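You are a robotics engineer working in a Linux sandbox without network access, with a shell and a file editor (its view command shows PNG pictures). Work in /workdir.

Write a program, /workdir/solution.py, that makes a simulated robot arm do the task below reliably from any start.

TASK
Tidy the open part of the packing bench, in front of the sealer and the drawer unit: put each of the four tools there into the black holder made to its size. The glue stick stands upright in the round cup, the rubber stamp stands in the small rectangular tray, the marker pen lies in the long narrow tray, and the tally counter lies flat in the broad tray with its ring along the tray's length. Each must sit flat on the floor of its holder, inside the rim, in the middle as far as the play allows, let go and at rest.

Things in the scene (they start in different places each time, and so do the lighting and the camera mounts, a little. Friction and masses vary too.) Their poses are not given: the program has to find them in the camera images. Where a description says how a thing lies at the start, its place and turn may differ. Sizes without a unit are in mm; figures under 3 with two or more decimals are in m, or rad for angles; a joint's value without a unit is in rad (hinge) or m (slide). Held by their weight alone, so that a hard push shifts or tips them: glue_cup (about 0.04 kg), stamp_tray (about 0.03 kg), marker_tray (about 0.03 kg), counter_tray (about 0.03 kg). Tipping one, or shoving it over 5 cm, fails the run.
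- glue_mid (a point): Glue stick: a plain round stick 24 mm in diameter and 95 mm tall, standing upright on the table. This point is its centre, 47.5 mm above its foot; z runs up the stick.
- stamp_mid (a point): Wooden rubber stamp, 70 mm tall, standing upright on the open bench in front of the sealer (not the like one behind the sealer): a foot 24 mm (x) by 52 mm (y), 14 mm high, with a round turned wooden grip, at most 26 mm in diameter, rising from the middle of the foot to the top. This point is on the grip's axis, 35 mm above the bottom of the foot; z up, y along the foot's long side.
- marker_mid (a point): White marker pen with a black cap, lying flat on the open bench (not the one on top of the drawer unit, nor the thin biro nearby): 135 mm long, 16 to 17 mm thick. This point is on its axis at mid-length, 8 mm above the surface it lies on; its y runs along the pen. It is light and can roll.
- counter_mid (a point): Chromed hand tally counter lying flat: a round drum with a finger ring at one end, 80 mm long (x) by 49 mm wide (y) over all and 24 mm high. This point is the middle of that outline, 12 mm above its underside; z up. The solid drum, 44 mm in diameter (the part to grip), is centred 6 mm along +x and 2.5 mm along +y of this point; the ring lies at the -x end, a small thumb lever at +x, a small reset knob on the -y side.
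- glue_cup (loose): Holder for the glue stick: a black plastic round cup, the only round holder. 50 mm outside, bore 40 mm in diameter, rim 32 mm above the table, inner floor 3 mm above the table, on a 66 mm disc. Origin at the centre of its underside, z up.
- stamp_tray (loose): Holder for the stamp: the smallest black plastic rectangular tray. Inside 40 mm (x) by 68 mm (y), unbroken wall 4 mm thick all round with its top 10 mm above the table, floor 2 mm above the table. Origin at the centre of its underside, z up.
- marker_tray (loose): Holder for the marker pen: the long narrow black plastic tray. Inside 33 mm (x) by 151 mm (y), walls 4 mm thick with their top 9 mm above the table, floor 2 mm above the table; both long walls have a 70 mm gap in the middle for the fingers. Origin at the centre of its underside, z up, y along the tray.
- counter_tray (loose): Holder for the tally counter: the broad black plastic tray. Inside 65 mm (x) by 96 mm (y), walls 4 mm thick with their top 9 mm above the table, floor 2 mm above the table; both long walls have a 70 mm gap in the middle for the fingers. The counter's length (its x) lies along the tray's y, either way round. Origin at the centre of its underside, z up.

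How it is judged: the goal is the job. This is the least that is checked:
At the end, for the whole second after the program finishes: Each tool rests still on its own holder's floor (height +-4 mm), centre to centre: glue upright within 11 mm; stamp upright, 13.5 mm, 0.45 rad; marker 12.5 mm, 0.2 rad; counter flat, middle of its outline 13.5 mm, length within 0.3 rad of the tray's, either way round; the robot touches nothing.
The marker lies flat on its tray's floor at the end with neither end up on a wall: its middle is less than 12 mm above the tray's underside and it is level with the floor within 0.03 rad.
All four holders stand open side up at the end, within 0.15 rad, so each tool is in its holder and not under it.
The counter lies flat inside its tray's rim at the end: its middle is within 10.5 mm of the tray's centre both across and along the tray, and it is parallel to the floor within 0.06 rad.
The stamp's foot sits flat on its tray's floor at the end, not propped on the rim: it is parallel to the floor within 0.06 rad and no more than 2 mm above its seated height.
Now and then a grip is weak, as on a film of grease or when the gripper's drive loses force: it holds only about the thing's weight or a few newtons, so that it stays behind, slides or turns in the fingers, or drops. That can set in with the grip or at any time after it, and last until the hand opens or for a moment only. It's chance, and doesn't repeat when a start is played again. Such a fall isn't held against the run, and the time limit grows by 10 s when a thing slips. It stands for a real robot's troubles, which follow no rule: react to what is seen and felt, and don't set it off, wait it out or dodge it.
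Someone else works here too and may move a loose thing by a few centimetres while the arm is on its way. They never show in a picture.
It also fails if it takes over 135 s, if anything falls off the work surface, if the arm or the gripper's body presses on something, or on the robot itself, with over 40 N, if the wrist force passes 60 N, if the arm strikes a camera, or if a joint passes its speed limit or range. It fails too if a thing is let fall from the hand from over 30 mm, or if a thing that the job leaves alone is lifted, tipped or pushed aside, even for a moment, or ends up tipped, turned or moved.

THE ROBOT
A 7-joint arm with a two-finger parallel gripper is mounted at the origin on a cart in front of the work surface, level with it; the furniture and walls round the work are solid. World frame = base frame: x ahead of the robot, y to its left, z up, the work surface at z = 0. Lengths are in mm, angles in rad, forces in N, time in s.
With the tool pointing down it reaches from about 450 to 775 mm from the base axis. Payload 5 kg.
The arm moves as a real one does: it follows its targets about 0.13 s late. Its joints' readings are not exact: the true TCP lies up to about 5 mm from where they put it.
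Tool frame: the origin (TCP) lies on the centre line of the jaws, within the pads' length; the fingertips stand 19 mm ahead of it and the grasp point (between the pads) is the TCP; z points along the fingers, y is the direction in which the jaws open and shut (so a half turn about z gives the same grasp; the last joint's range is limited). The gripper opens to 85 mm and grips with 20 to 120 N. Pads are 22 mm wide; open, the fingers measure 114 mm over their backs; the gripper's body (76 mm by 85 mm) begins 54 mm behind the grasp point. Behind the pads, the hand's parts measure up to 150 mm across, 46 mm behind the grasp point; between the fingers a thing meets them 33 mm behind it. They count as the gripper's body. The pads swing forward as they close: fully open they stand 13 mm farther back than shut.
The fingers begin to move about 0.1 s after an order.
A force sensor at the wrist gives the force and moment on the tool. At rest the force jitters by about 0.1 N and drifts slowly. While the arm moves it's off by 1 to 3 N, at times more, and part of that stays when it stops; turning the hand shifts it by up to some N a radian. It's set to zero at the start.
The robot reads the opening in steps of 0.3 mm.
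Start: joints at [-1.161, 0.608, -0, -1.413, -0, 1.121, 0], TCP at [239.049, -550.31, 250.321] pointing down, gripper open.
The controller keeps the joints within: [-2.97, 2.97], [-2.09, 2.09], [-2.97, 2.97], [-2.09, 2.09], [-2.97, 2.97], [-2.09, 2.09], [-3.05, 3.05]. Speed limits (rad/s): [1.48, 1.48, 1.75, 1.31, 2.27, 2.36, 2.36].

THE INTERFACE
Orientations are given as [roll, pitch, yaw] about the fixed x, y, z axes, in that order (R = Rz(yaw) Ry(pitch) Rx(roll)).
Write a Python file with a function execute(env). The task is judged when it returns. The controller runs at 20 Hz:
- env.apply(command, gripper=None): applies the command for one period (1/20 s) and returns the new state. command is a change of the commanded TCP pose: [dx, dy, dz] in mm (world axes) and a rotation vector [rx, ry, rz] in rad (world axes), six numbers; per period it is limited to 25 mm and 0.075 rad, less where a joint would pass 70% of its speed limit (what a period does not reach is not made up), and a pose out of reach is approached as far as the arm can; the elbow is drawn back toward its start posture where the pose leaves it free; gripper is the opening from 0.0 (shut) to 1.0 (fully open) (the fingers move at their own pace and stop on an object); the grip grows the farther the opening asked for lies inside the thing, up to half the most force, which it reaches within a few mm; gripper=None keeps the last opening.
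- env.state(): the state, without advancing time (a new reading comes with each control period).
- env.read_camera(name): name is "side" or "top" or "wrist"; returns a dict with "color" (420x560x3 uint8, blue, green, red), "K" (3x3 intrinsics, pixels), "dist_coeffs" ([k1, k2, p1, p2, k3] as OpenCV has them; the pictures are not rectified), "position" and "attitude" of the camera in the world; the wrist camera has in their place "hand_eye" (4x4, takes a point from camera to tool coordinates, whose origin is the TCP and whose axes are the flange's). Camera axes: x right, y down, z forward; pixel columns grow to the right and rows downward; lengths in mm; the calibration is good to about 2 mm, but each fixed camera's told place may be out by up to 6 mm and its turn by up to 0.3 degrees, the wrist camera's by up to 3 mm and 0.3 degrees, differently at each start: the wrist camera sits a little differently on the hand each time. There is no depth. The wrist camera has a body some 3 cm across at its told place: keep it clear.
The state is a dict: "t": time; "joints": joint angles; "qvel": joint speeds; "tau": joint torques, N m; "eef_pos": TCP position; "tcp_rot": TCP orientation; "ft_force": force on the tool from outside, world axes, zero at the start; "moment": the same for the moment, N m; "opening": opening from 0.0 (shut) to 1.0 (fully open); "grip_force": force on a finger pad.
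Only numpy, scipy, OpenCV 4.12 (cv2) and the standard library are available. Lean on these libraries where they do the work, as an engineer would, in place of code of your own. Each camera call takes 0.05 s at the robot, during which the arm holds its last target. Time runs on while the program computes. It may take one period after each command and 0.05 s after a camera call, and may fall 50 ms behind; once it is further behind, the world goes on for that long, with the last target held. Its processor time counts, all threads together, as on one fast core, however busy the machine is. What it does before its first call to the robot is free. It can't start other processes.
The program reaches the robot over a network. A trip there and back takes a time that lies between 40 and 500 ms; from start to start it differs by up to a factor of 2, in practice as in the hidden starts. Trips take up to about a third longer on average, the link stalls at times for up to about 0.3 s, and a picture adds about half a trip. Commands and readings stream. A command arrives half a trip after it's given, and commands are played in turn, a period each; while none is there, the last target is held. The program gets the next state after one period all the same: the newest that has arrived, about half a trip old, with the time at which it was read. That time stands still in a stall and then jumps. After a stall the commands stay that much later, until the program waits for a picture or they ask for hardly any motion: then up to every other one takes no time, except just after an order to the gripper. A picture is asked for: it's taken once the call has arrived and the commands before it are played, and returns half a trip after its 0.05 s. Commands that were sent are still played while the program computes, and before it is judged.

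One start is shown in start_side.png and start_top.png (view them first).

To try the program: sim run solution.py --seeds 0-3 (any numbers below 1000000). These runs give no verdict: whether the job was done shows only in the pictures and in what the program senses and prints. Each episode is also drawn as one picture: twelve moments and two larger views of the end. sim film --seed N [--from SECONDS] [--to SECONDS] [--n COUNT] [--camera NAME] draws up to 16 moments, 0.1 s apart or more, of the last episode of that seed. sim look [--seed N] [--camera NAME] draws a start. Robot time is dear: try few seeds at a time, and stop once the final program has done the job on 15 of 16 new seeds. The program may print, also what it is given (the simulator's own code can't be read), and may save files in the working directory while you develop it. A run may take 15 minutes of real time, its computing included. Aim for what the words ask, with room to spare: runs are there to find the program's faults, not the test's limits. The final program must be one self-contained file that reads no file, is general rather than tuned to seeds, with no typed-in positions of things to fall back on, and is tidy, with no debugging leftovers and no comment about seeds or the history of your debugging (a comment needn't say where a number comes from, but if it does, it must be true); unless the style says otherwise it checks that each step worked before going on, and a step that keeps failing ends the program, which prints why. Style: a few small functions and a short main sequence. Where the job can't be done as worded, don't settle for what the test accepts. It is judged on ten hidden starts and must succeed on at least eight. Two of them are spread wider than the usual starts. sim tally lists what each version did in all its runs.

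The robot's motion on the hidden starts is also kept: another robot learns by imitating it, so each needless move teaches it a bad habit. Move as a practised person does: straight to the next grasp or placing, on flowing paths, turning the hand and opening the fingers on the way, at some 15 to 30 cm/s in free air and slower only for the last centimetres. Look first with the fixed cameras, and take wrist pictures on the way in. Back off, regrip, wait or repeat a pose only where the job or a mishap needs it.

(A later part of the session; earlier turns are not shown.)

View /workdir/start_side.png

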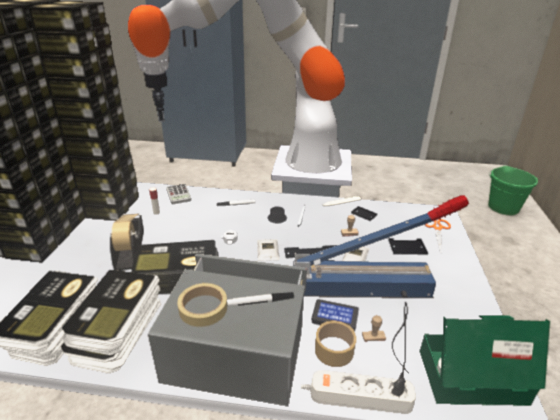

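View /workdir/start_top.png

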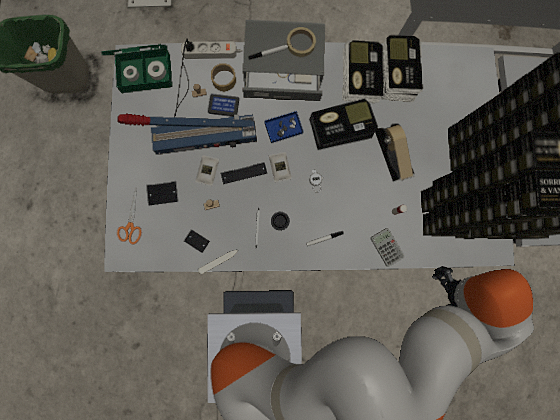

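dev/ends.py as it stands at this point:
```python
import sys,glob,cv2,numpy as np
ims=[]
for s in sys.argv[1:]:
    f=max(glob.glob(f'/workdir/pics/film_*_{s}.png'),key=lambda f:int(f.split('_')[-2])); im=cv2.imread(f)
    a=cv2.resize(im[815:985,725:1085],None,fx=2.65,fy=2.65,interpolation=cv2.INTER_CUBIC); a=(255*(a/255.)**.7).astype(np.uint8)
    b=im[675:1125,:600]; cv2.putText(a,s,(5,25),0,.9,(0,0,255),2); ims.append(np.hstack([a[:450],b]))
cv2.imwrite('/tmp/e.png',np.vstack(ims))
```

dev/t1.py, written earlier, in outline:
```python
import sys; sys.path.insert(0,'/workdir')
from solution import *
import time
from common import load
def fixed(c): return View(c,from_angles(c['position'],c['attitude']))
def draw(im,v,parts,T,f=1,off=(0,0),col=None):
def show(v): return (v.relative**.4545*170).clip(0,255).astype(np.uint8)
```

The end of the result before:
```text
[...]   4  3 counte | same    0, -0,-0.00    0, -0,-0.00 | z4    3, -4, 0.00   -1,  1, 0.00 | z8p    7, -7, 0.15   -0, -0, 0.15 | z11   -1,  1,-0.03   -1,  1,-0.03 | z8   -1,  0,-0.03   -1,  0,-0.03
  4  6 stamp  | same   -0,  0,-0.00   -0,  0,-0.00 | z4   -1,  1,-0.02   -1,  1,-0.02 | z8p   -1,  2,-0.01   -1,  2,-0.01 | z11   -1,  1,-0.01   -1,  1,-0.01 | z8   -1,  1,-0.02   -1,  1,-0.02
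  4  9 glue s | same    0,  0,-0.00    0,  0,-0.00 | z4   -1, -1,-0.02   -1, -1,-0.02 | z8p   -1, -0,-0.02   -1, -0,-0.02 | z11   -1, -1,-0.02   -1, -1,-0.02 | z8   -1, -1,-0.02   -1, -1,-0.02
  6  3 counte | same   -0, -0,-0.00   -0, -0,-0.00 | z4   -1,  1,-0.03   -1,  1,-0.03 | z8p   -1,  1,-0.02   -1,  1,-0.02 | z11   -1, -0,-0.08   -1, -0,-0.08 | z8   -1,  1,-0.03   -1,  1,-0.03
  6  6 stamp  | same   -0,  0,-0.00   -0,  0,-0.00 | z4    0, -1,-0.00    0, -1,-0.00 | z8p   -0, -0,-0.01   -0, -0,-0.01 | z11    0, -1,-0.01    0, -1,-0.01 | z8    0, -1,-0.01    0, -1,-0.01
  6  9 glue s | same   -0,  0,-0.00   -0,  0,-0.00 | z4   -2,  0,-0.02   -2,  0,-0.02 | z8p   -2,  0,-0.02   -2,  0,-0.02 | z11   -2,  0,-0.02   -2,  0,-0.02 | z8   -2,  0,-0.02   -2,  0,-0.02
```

```bash
cd /workdir && awk 'length>120{print FNR": "length}' solution.py; sim run solution.py --seeds 300-303 | grep -v drawn; python3 dev/ends.py 300 301 302 303
```

View /tmp/e.png

```text
seed 300: ran (36.77 s, 1.82 s of it while the program computed)
  peaks (forces smoothed over 0.04 s; joint_speed as a share of its limit): {'wrist_N': 4.67, 'joint_speed': 0.56}; upsets: ['glue was moved 15 mm at 16.0 s']
seed 301: ran (36.03 s, 1.68 s of it while the program computed)
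  peaks (forces smoothed over 0.04 s; joint_speed as a share of its limit): {'wrist_N': 4.31, 'joint_speed': 0.56}; upsets: ['glue was moved 23 mm at 2.4 s']
seed 302: ran (36.54 s, 1.91 s of it while the program computed)
  peaks (forces smoothed over 0.04 s; joint_speed as a share of its limit): {'wrist_N': 11.7, 'joint_speed': 0.56}; upsets: ['glue was moved 35 mm at 3.0 s']
seed 303: ran (32.87 s, 1.39 s of it while the program computed)
  peaks (forces smoothed over 0.04 s; joint_speed as a share of its limit): {'wrist_N': 9.69, 'joint_speed': 0.56}
4 run
```

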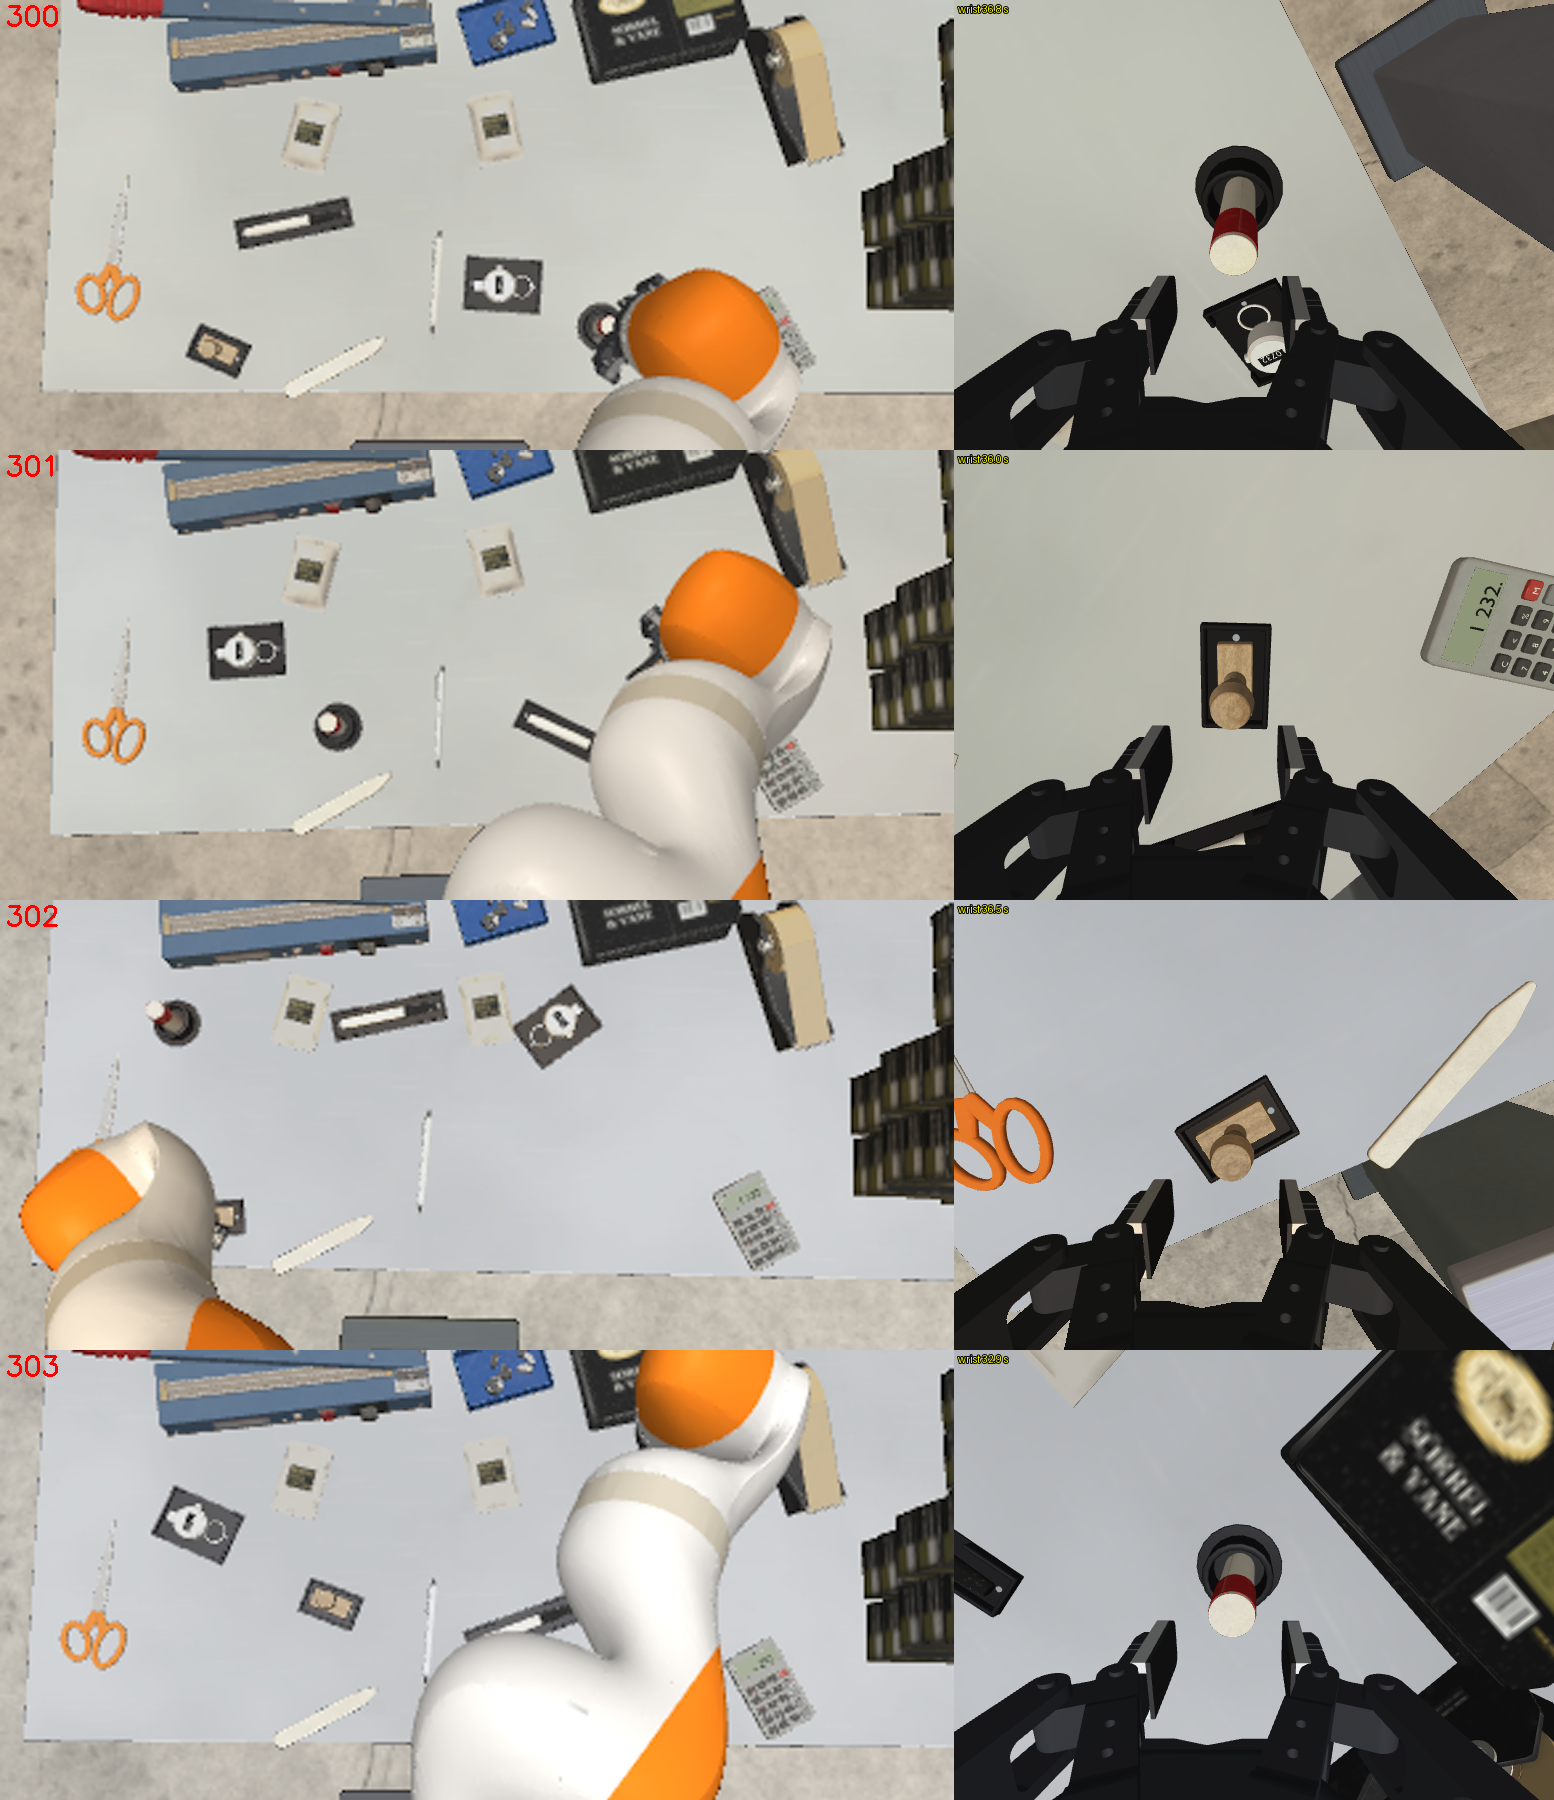

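```bash
cd /workdir && sim run solution.py --seeds 304-307 | grep -v drawn; python3 dev/ends.py 304 305 306 307
```

View /tmp/e.png

```text
seed 304: ran (35.93 s, 2.09 s of it while the program computed)
  peaks (forces smoothed over 0.04 s; joint_speed as a share of its limit): {'wrist_N': 3.96, 'joint_speed': 0.56}
seed 305: ran (37.93 s, 2.05 s of it while the program computed)
  peaks (forces smoothed over 0.04 s; joint_speed as a share of its limit): {'wrist_N': 8.08, 'joint_speed': 0.55}; upsets: ['glue was moved 32 mm at 2.7 s']
seed 306: ran (37.63 s, 1.93 s of it while the program computed)
  peaks (forces smoothed over 0.04 s; joint_speed as a share of its limit): {'wrist_N': 7.46, 'joint_speed': 0.55}; upsets: ['glue was moved 31 mm at 4.1 s']
seed 307: ran (35.23 s, 1.84 s of it while the program computed)
  peaks (forces smoothed over 0.04 s; joint_speed as a share of its limit): {'wrist_N': 8.96, 'joint_speed': 0.55}
4 run
```

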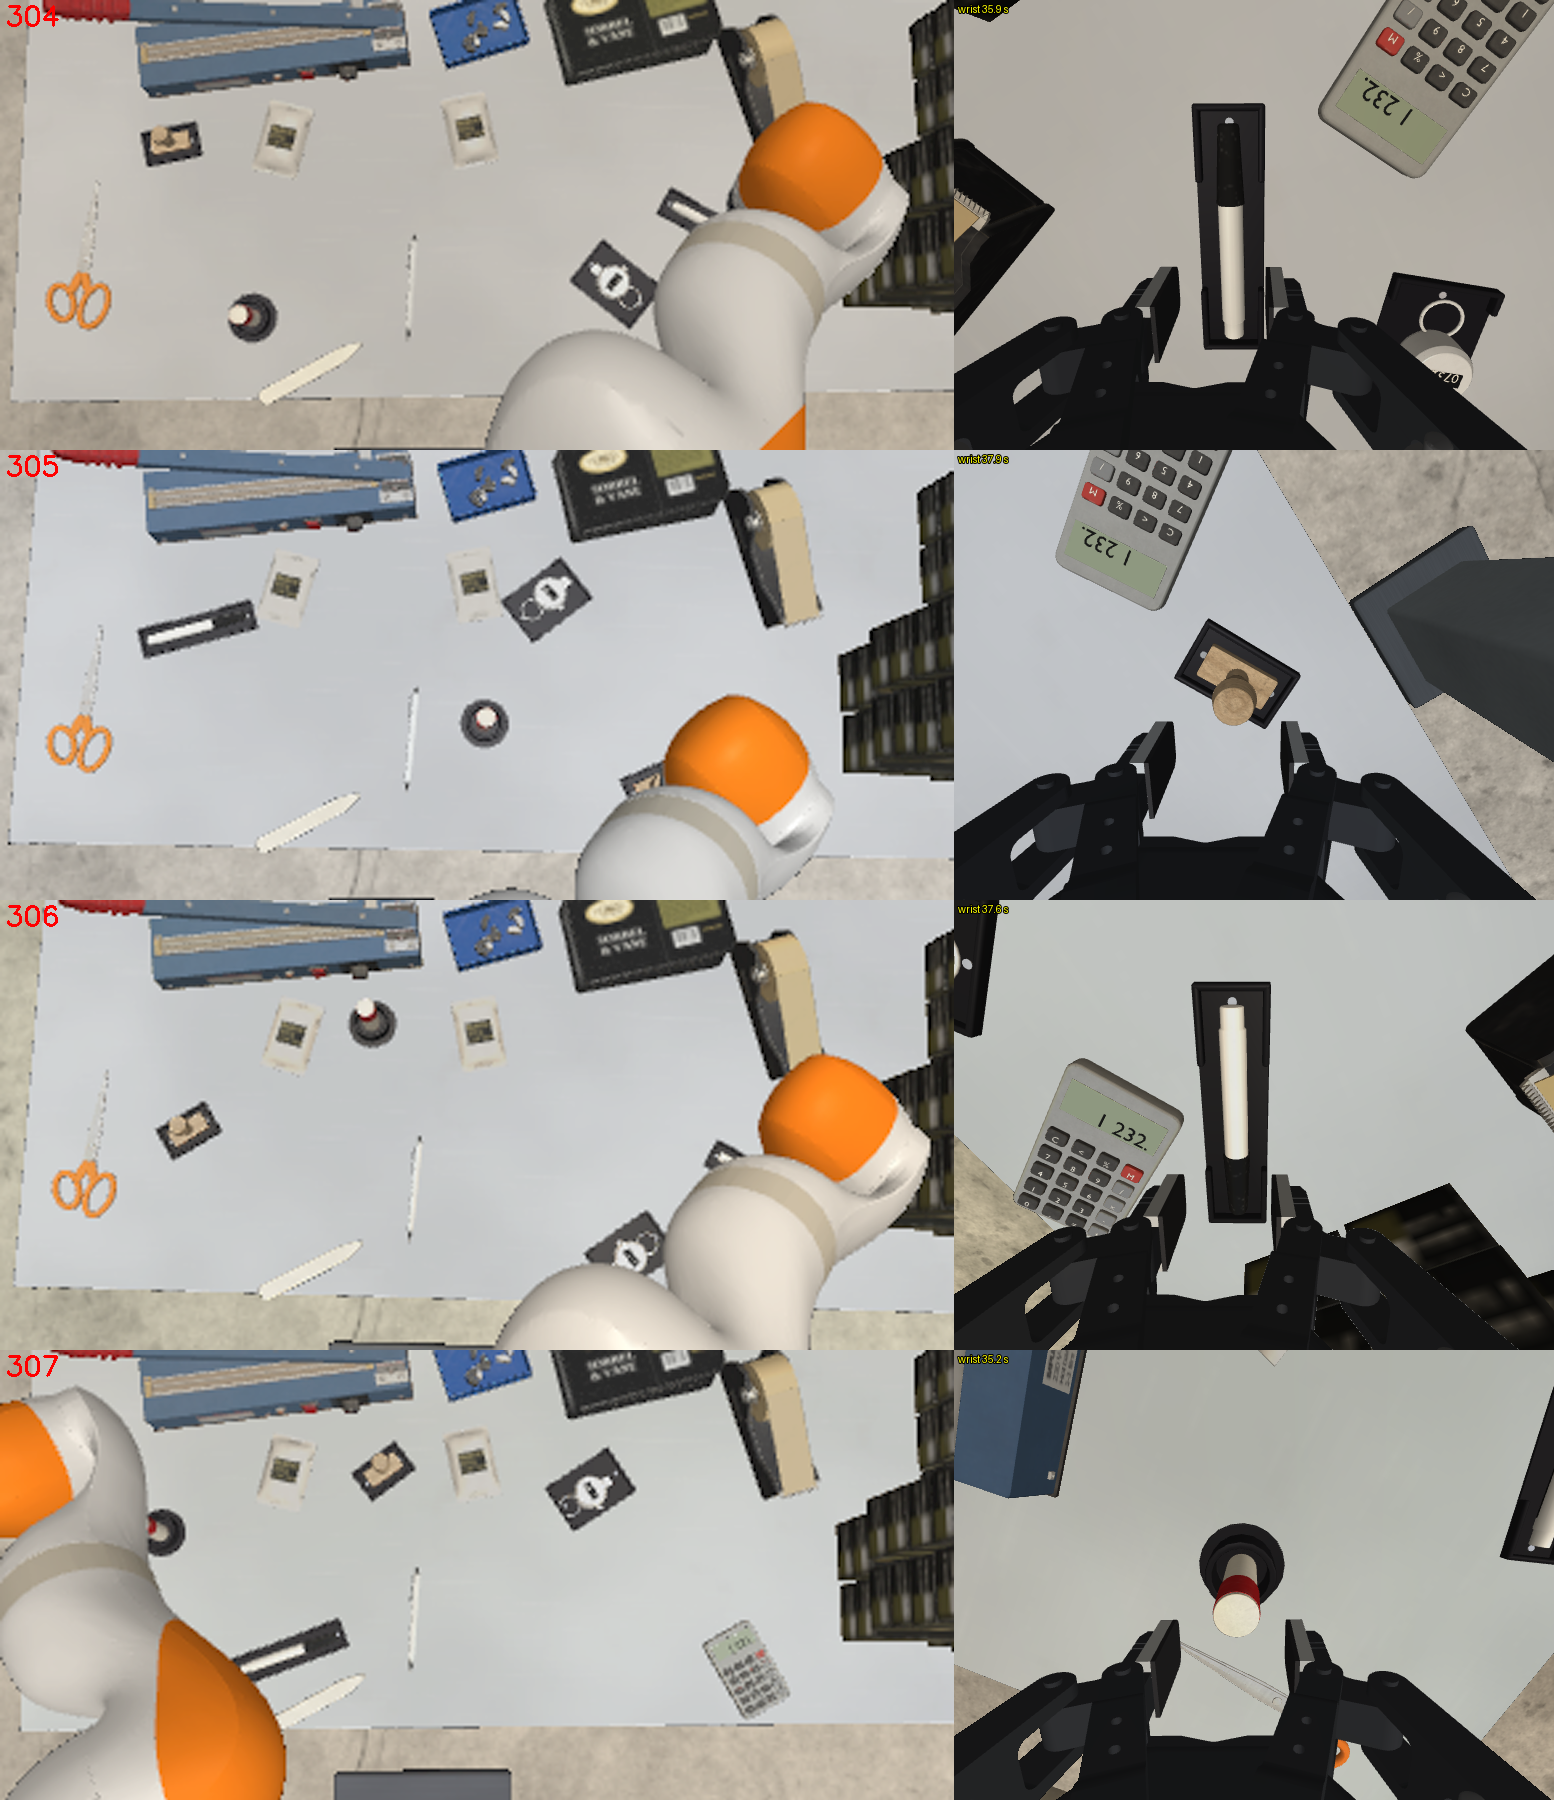

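```bash
cd /workdir && sim run solution.py --seeds 308-311 | grep -v drawn; python3 dev/ends.py 308 309 310 311
```

View /tmp/e.png

```text
seed 308: ran (32.58 s, 1.24 s of it while the program computed)
  peaks (forces smoothed over 0.04 s; joint_speed as a share of its limit): {'wrist_N': 8.43, 'joint_speed': 0.53}; upsets: ['glue was moved 21 mm at 2.5 s']
seed 309: ran (33.03 s, 1.88 s of it while the program computed)
  peaks (forces smoothed over 0.04 s; joint_speed as a share of its limit): {'wrist_N': 4.74, 'joint_speed': 0.49}
seed 310: ran (38.68 s, 1.29 s of it while the program computed)
  peaks (forces smoothed over 0.04 s; joint_speed as a share of its limit): {'wrist_N': 13.3, 'joint_speed': 0.56}
seed 311: ran (35.88 s, 1.27 s of it while the program computed)
  peaks (forces smoothed over 0.04 s; joint_speed as a share of its limit): {'wrist_N': 4.59, 'joint_speed': 0.56}
4 run
```

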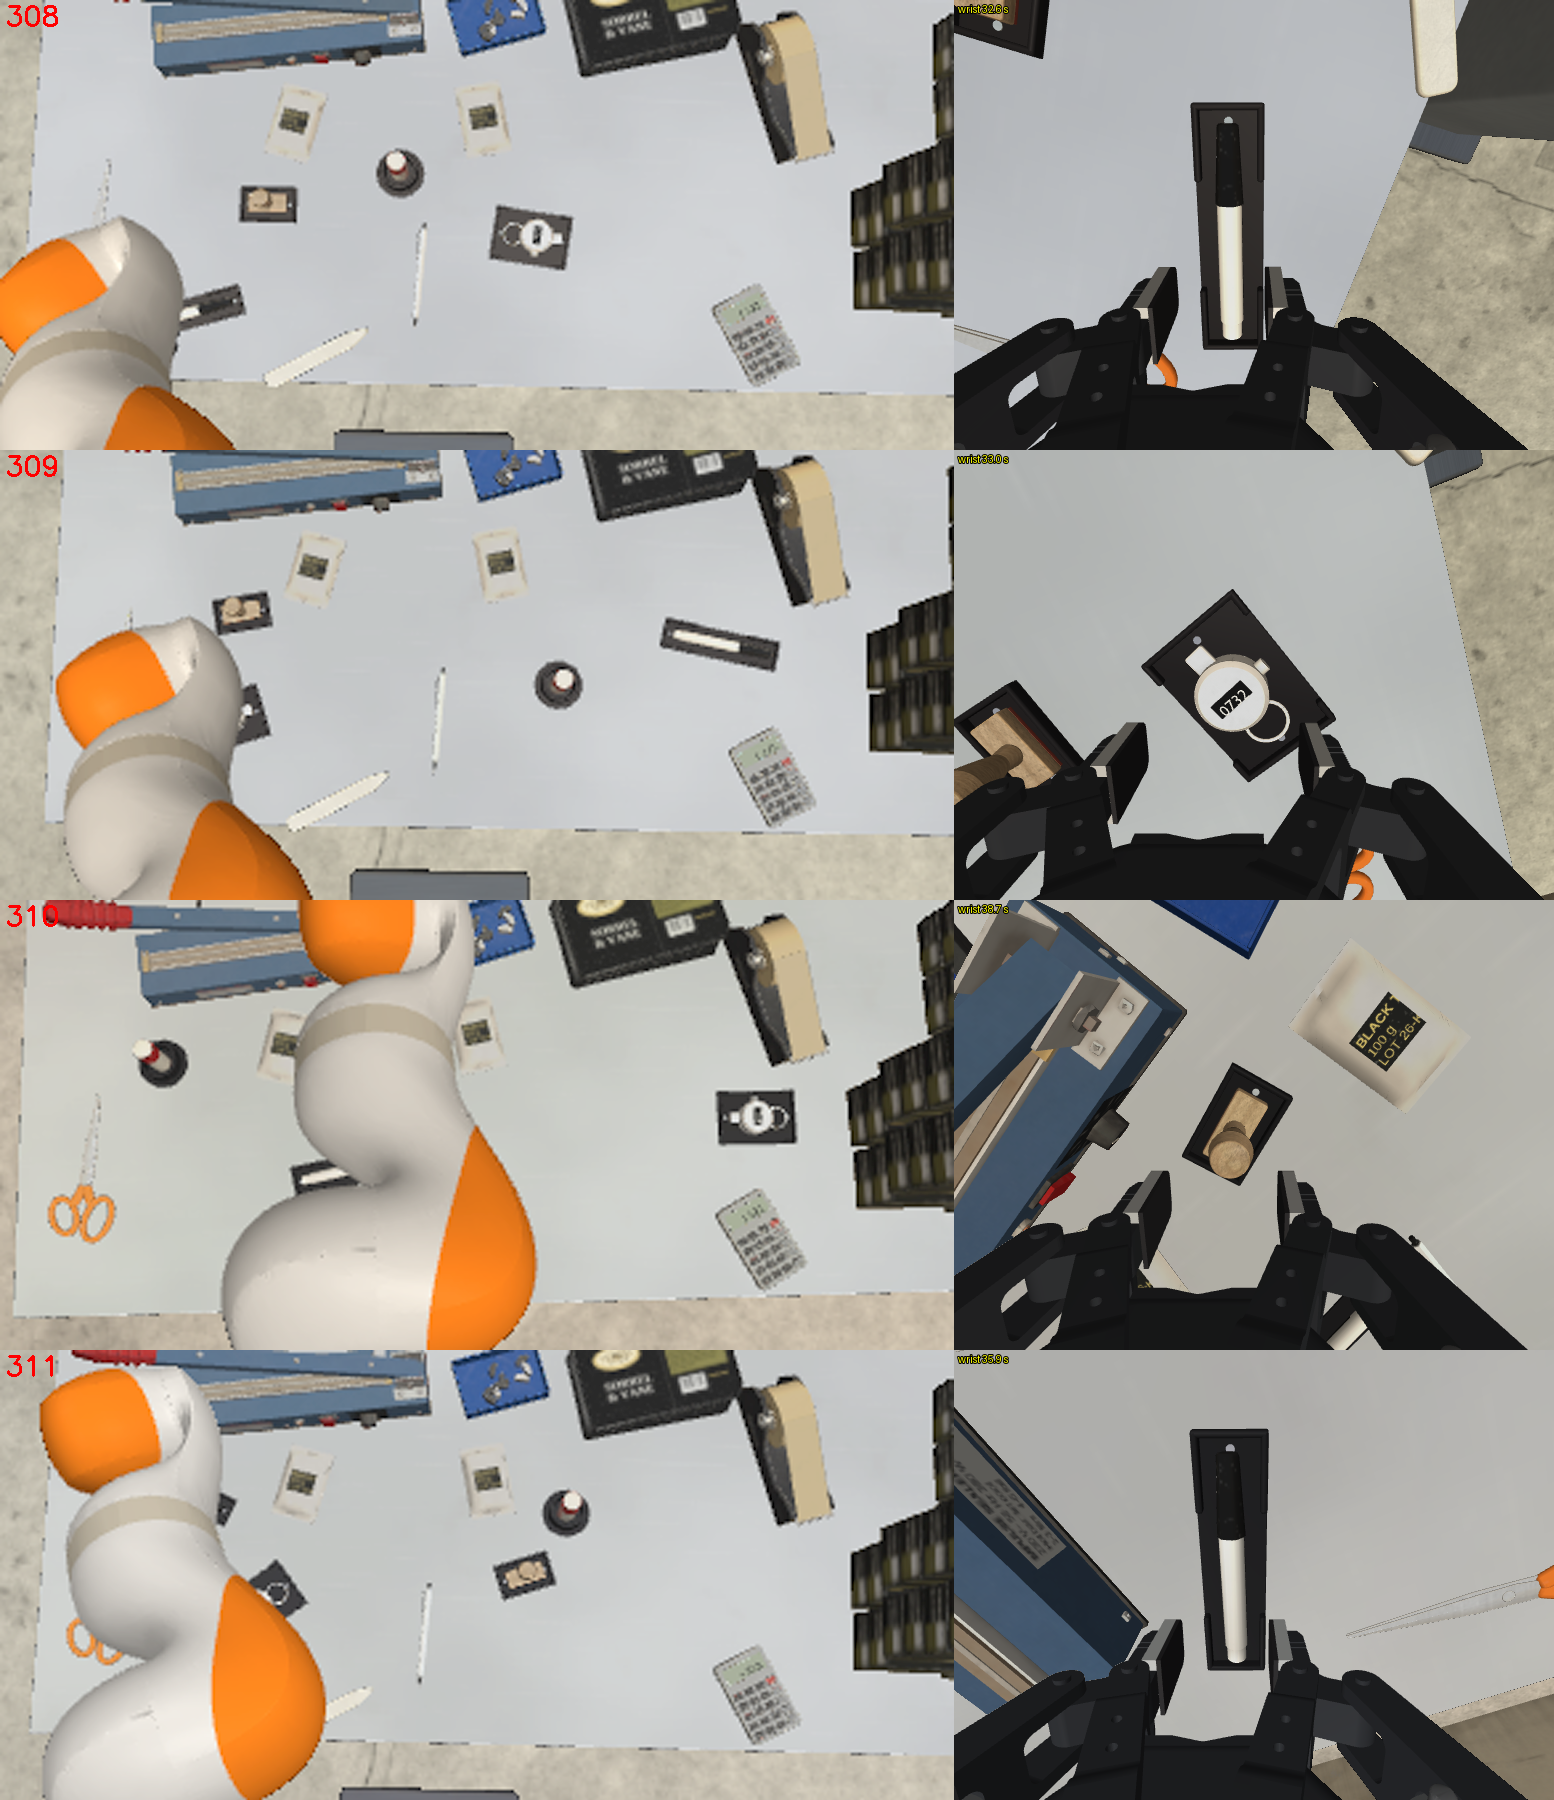

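```bash
cd /workdir && sim run solution.py --seeds 312-315 | grep -v drawn; python3 dev/ends.py 312 313 314 315; sim tally
```

View /tmp/e.png

```text
seed 312: ran (37.67 s, 1.29 s of it while the program computed)
  peaks (forces smoothed over 0.04 s; joint_speed as a share of its limit): {'wrist_N': 6.99, 'joint_speed': 0.56}; upsets: ['glue was moved 31 mm at 6.9 s']
seed 313: ran (35.07 s, 1.68 s of it while the program computed)
  peaks (forces smoothed over 0.04 s; joint_speed as a share of its limit): {'wrist_N': 27.22, 'joint_speed': 0.56}; upsets: ['glue was moved 16 mm at 2.6 s']
seed 314: ran (35.31 s, 2.21 s of it while the program computed)
  peaks (forces smoothed over 0.04 s; joint_speed as a share of its limit): {'wrist_N': 5.59, 'joint_speed': 0.56}; upsets: ['glue was moved 18 mm at 5.3 s']
seed 315: ran (34.11 s, 1.93 s of it while the program computed)
  peaks (forces smoothed over 0.04 s; joint_speed as a share of its limit): {'wrist_N': 5.68, 'joint_speed': 0.56}
4 run
versions 1-3: 25 runs
version 4, dev/rec.py: 5 runs, on seeds 0-3; peak wrist force 64 N, highest fall 17 mm
version 5, dev/rec.py: 4 runs, on seeds 2-5; peak wrist force 63 N, highest fall 0 mm
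version 6, dev/rec.py: 6 runs, on seeds 4,6-8; peak wrist force 18 N, highest fall 0 mm
version 7, dev/drop.py: 2 runs, on seeds 7-8; peak wrist force 4 N, highest fall 56 mm
version 8, dev/drop.py: 2 runs, on seeds 7-8; peak wrist force 29 N, highest fall 66 mm
version 9, dev/rec.py: 9 runs, on seeds 9-14,100,202; peak wrist force 63 N, highest fall 14 mm
version 10, dev/drop.py: 2 runs, on seeds 7-8; peak wrist force 42 N, highest fall 86 mm
version 11, solution.py: 4 runs, on seeds 100-103; peak wrist force 38 N, highest fall 0 mm
version 12, dev/tilt.py: 2 runs, on seeds 3,18; peak wrist force 6 N, highest fall 1 mm
version 13, solution.py: 1 runs, on seeds 100; peak wrist force 8 N, highest fall 0 mm
version 14, solution.py: 4 runs, on seeds 200-203; peak wrist force 42 N, highest fall 0 mm
version 15, solution.py as it stands: 16 runs, on seeds 300-315; peak wrist force 27 N, highest fall 1 mm
```

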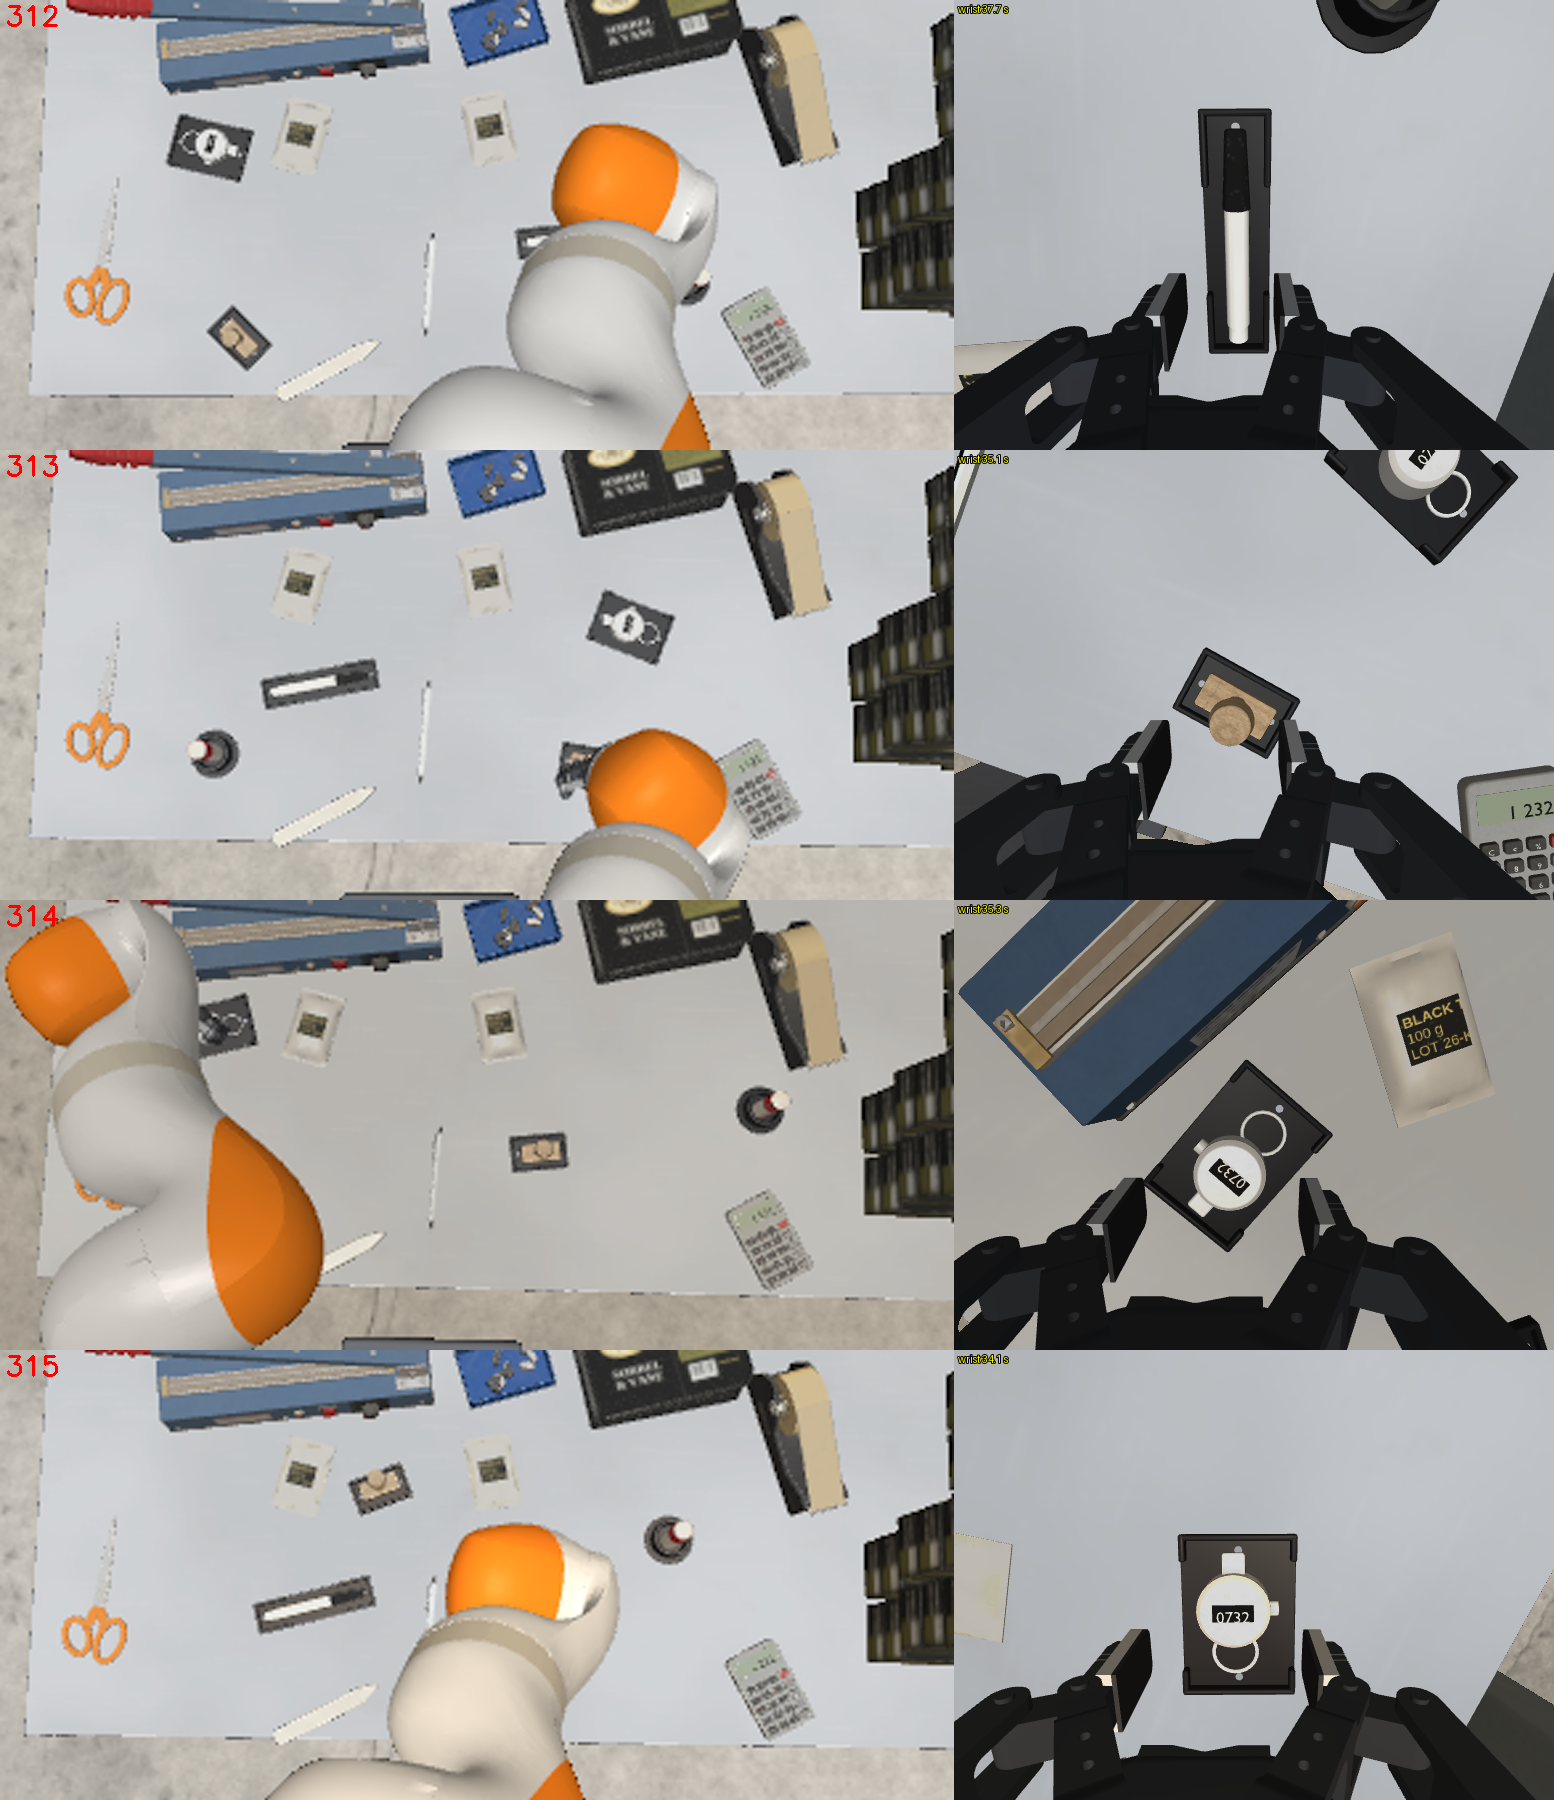

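```bash
cd /workdir && for s in 314 311 310; do sim film --seed $s --from 6 --to 34 --n 8 --camera top; done; python3 - <<'P'
import glob,cv2,numpy as np
ims=[cv2.imread(max(glob.glob(f'/workdir/pics/part_*_{s}.png'))) for s in (314,311,310)]
print([i.shape for i in ims]); cv2.imwrite('/tmp/e.png',cv2.resize(np.vstack(ims),None,fx=1.4,fy=1.4,interpolation=cv2.INTER_CUBIC))
P
cd dev; python3 - <<'P'
from t1 import *
b=Bench(fixed(load(100)['top'])); b.heights=[1.5]; hand=np.array([470,-160,140,-1.,0])
b.poses[GLUE]=frame((450,-224,0),(0,0,1.18))@GLUE.rests[1]; b.unconfirmed.discard(GLUE)
print(b.poses[STAMP][:3,3].round(),[t.name for t in best_order(b,dict.fromkeys(TOOLS,0),hand)],[t.name for t in best_order(b,{GLUE:2},hand)],best_start(b,GLUE,hand)[0].round(2))
P
```

View /tmp/e.png

```text
picture: /workdir/pics/part_3_314.png
picture: /workdir/pics/part_4_311.png
picture: /workdir/pics/part_5_310.png
[(900, 1200, 3), (900, 1200, 3), (900, 1200, 3)]
[ 450. -137.    0.] ['stamp', 'glue stick', 'marker', 'counter'] ['glue stick'] [ 4.7781e+02 -1.5650e+02  2.6060e+01 -1.9600e+00  4.5000e-01]
```

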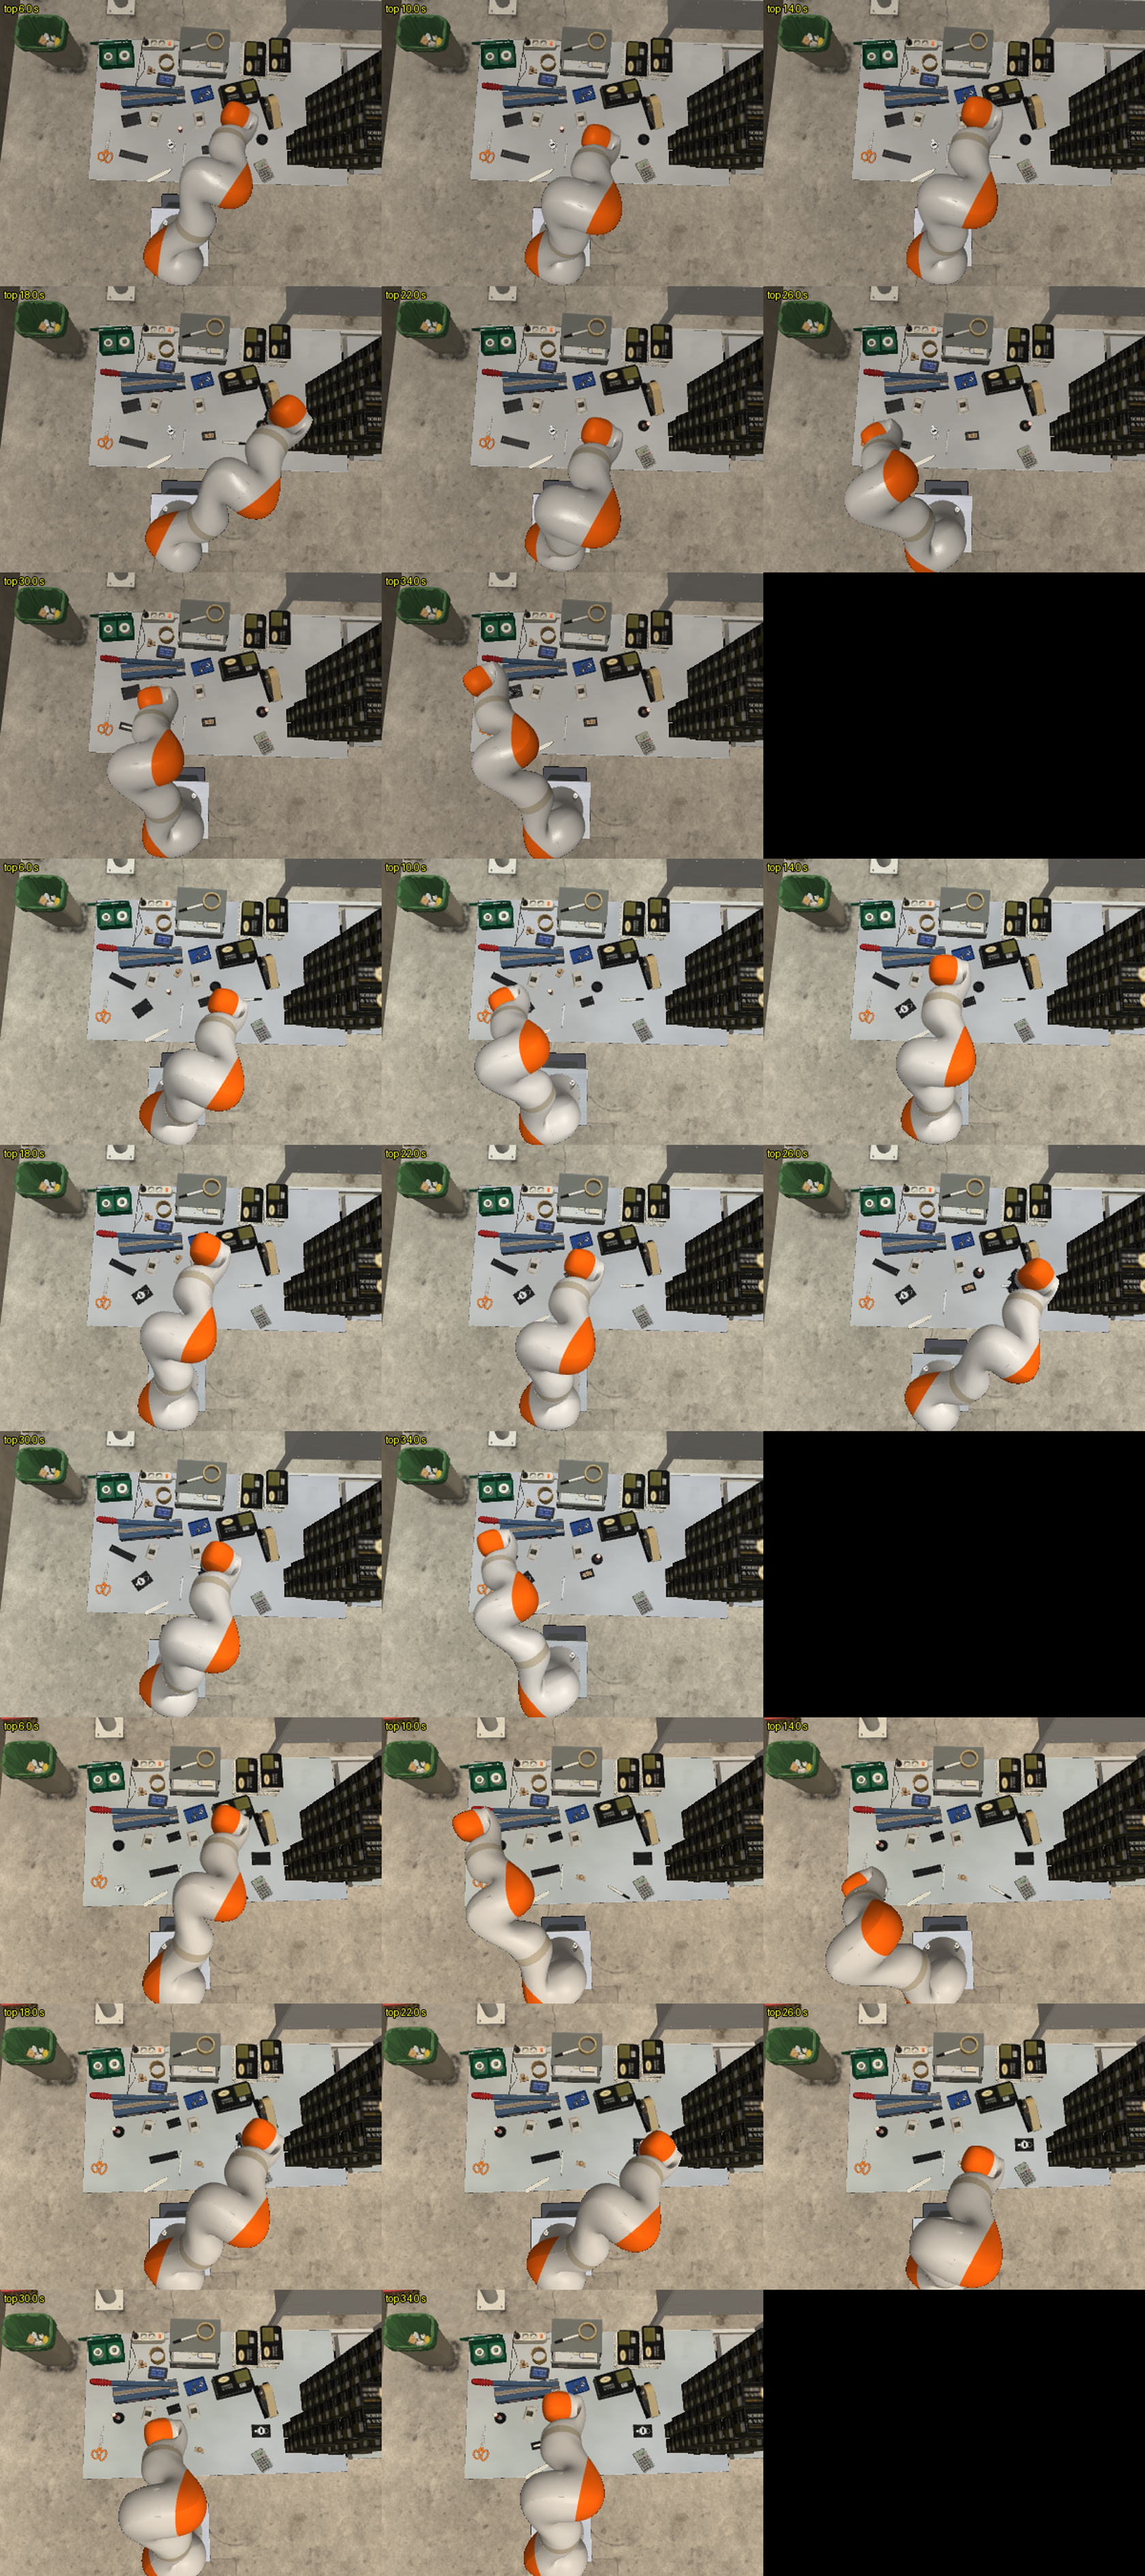

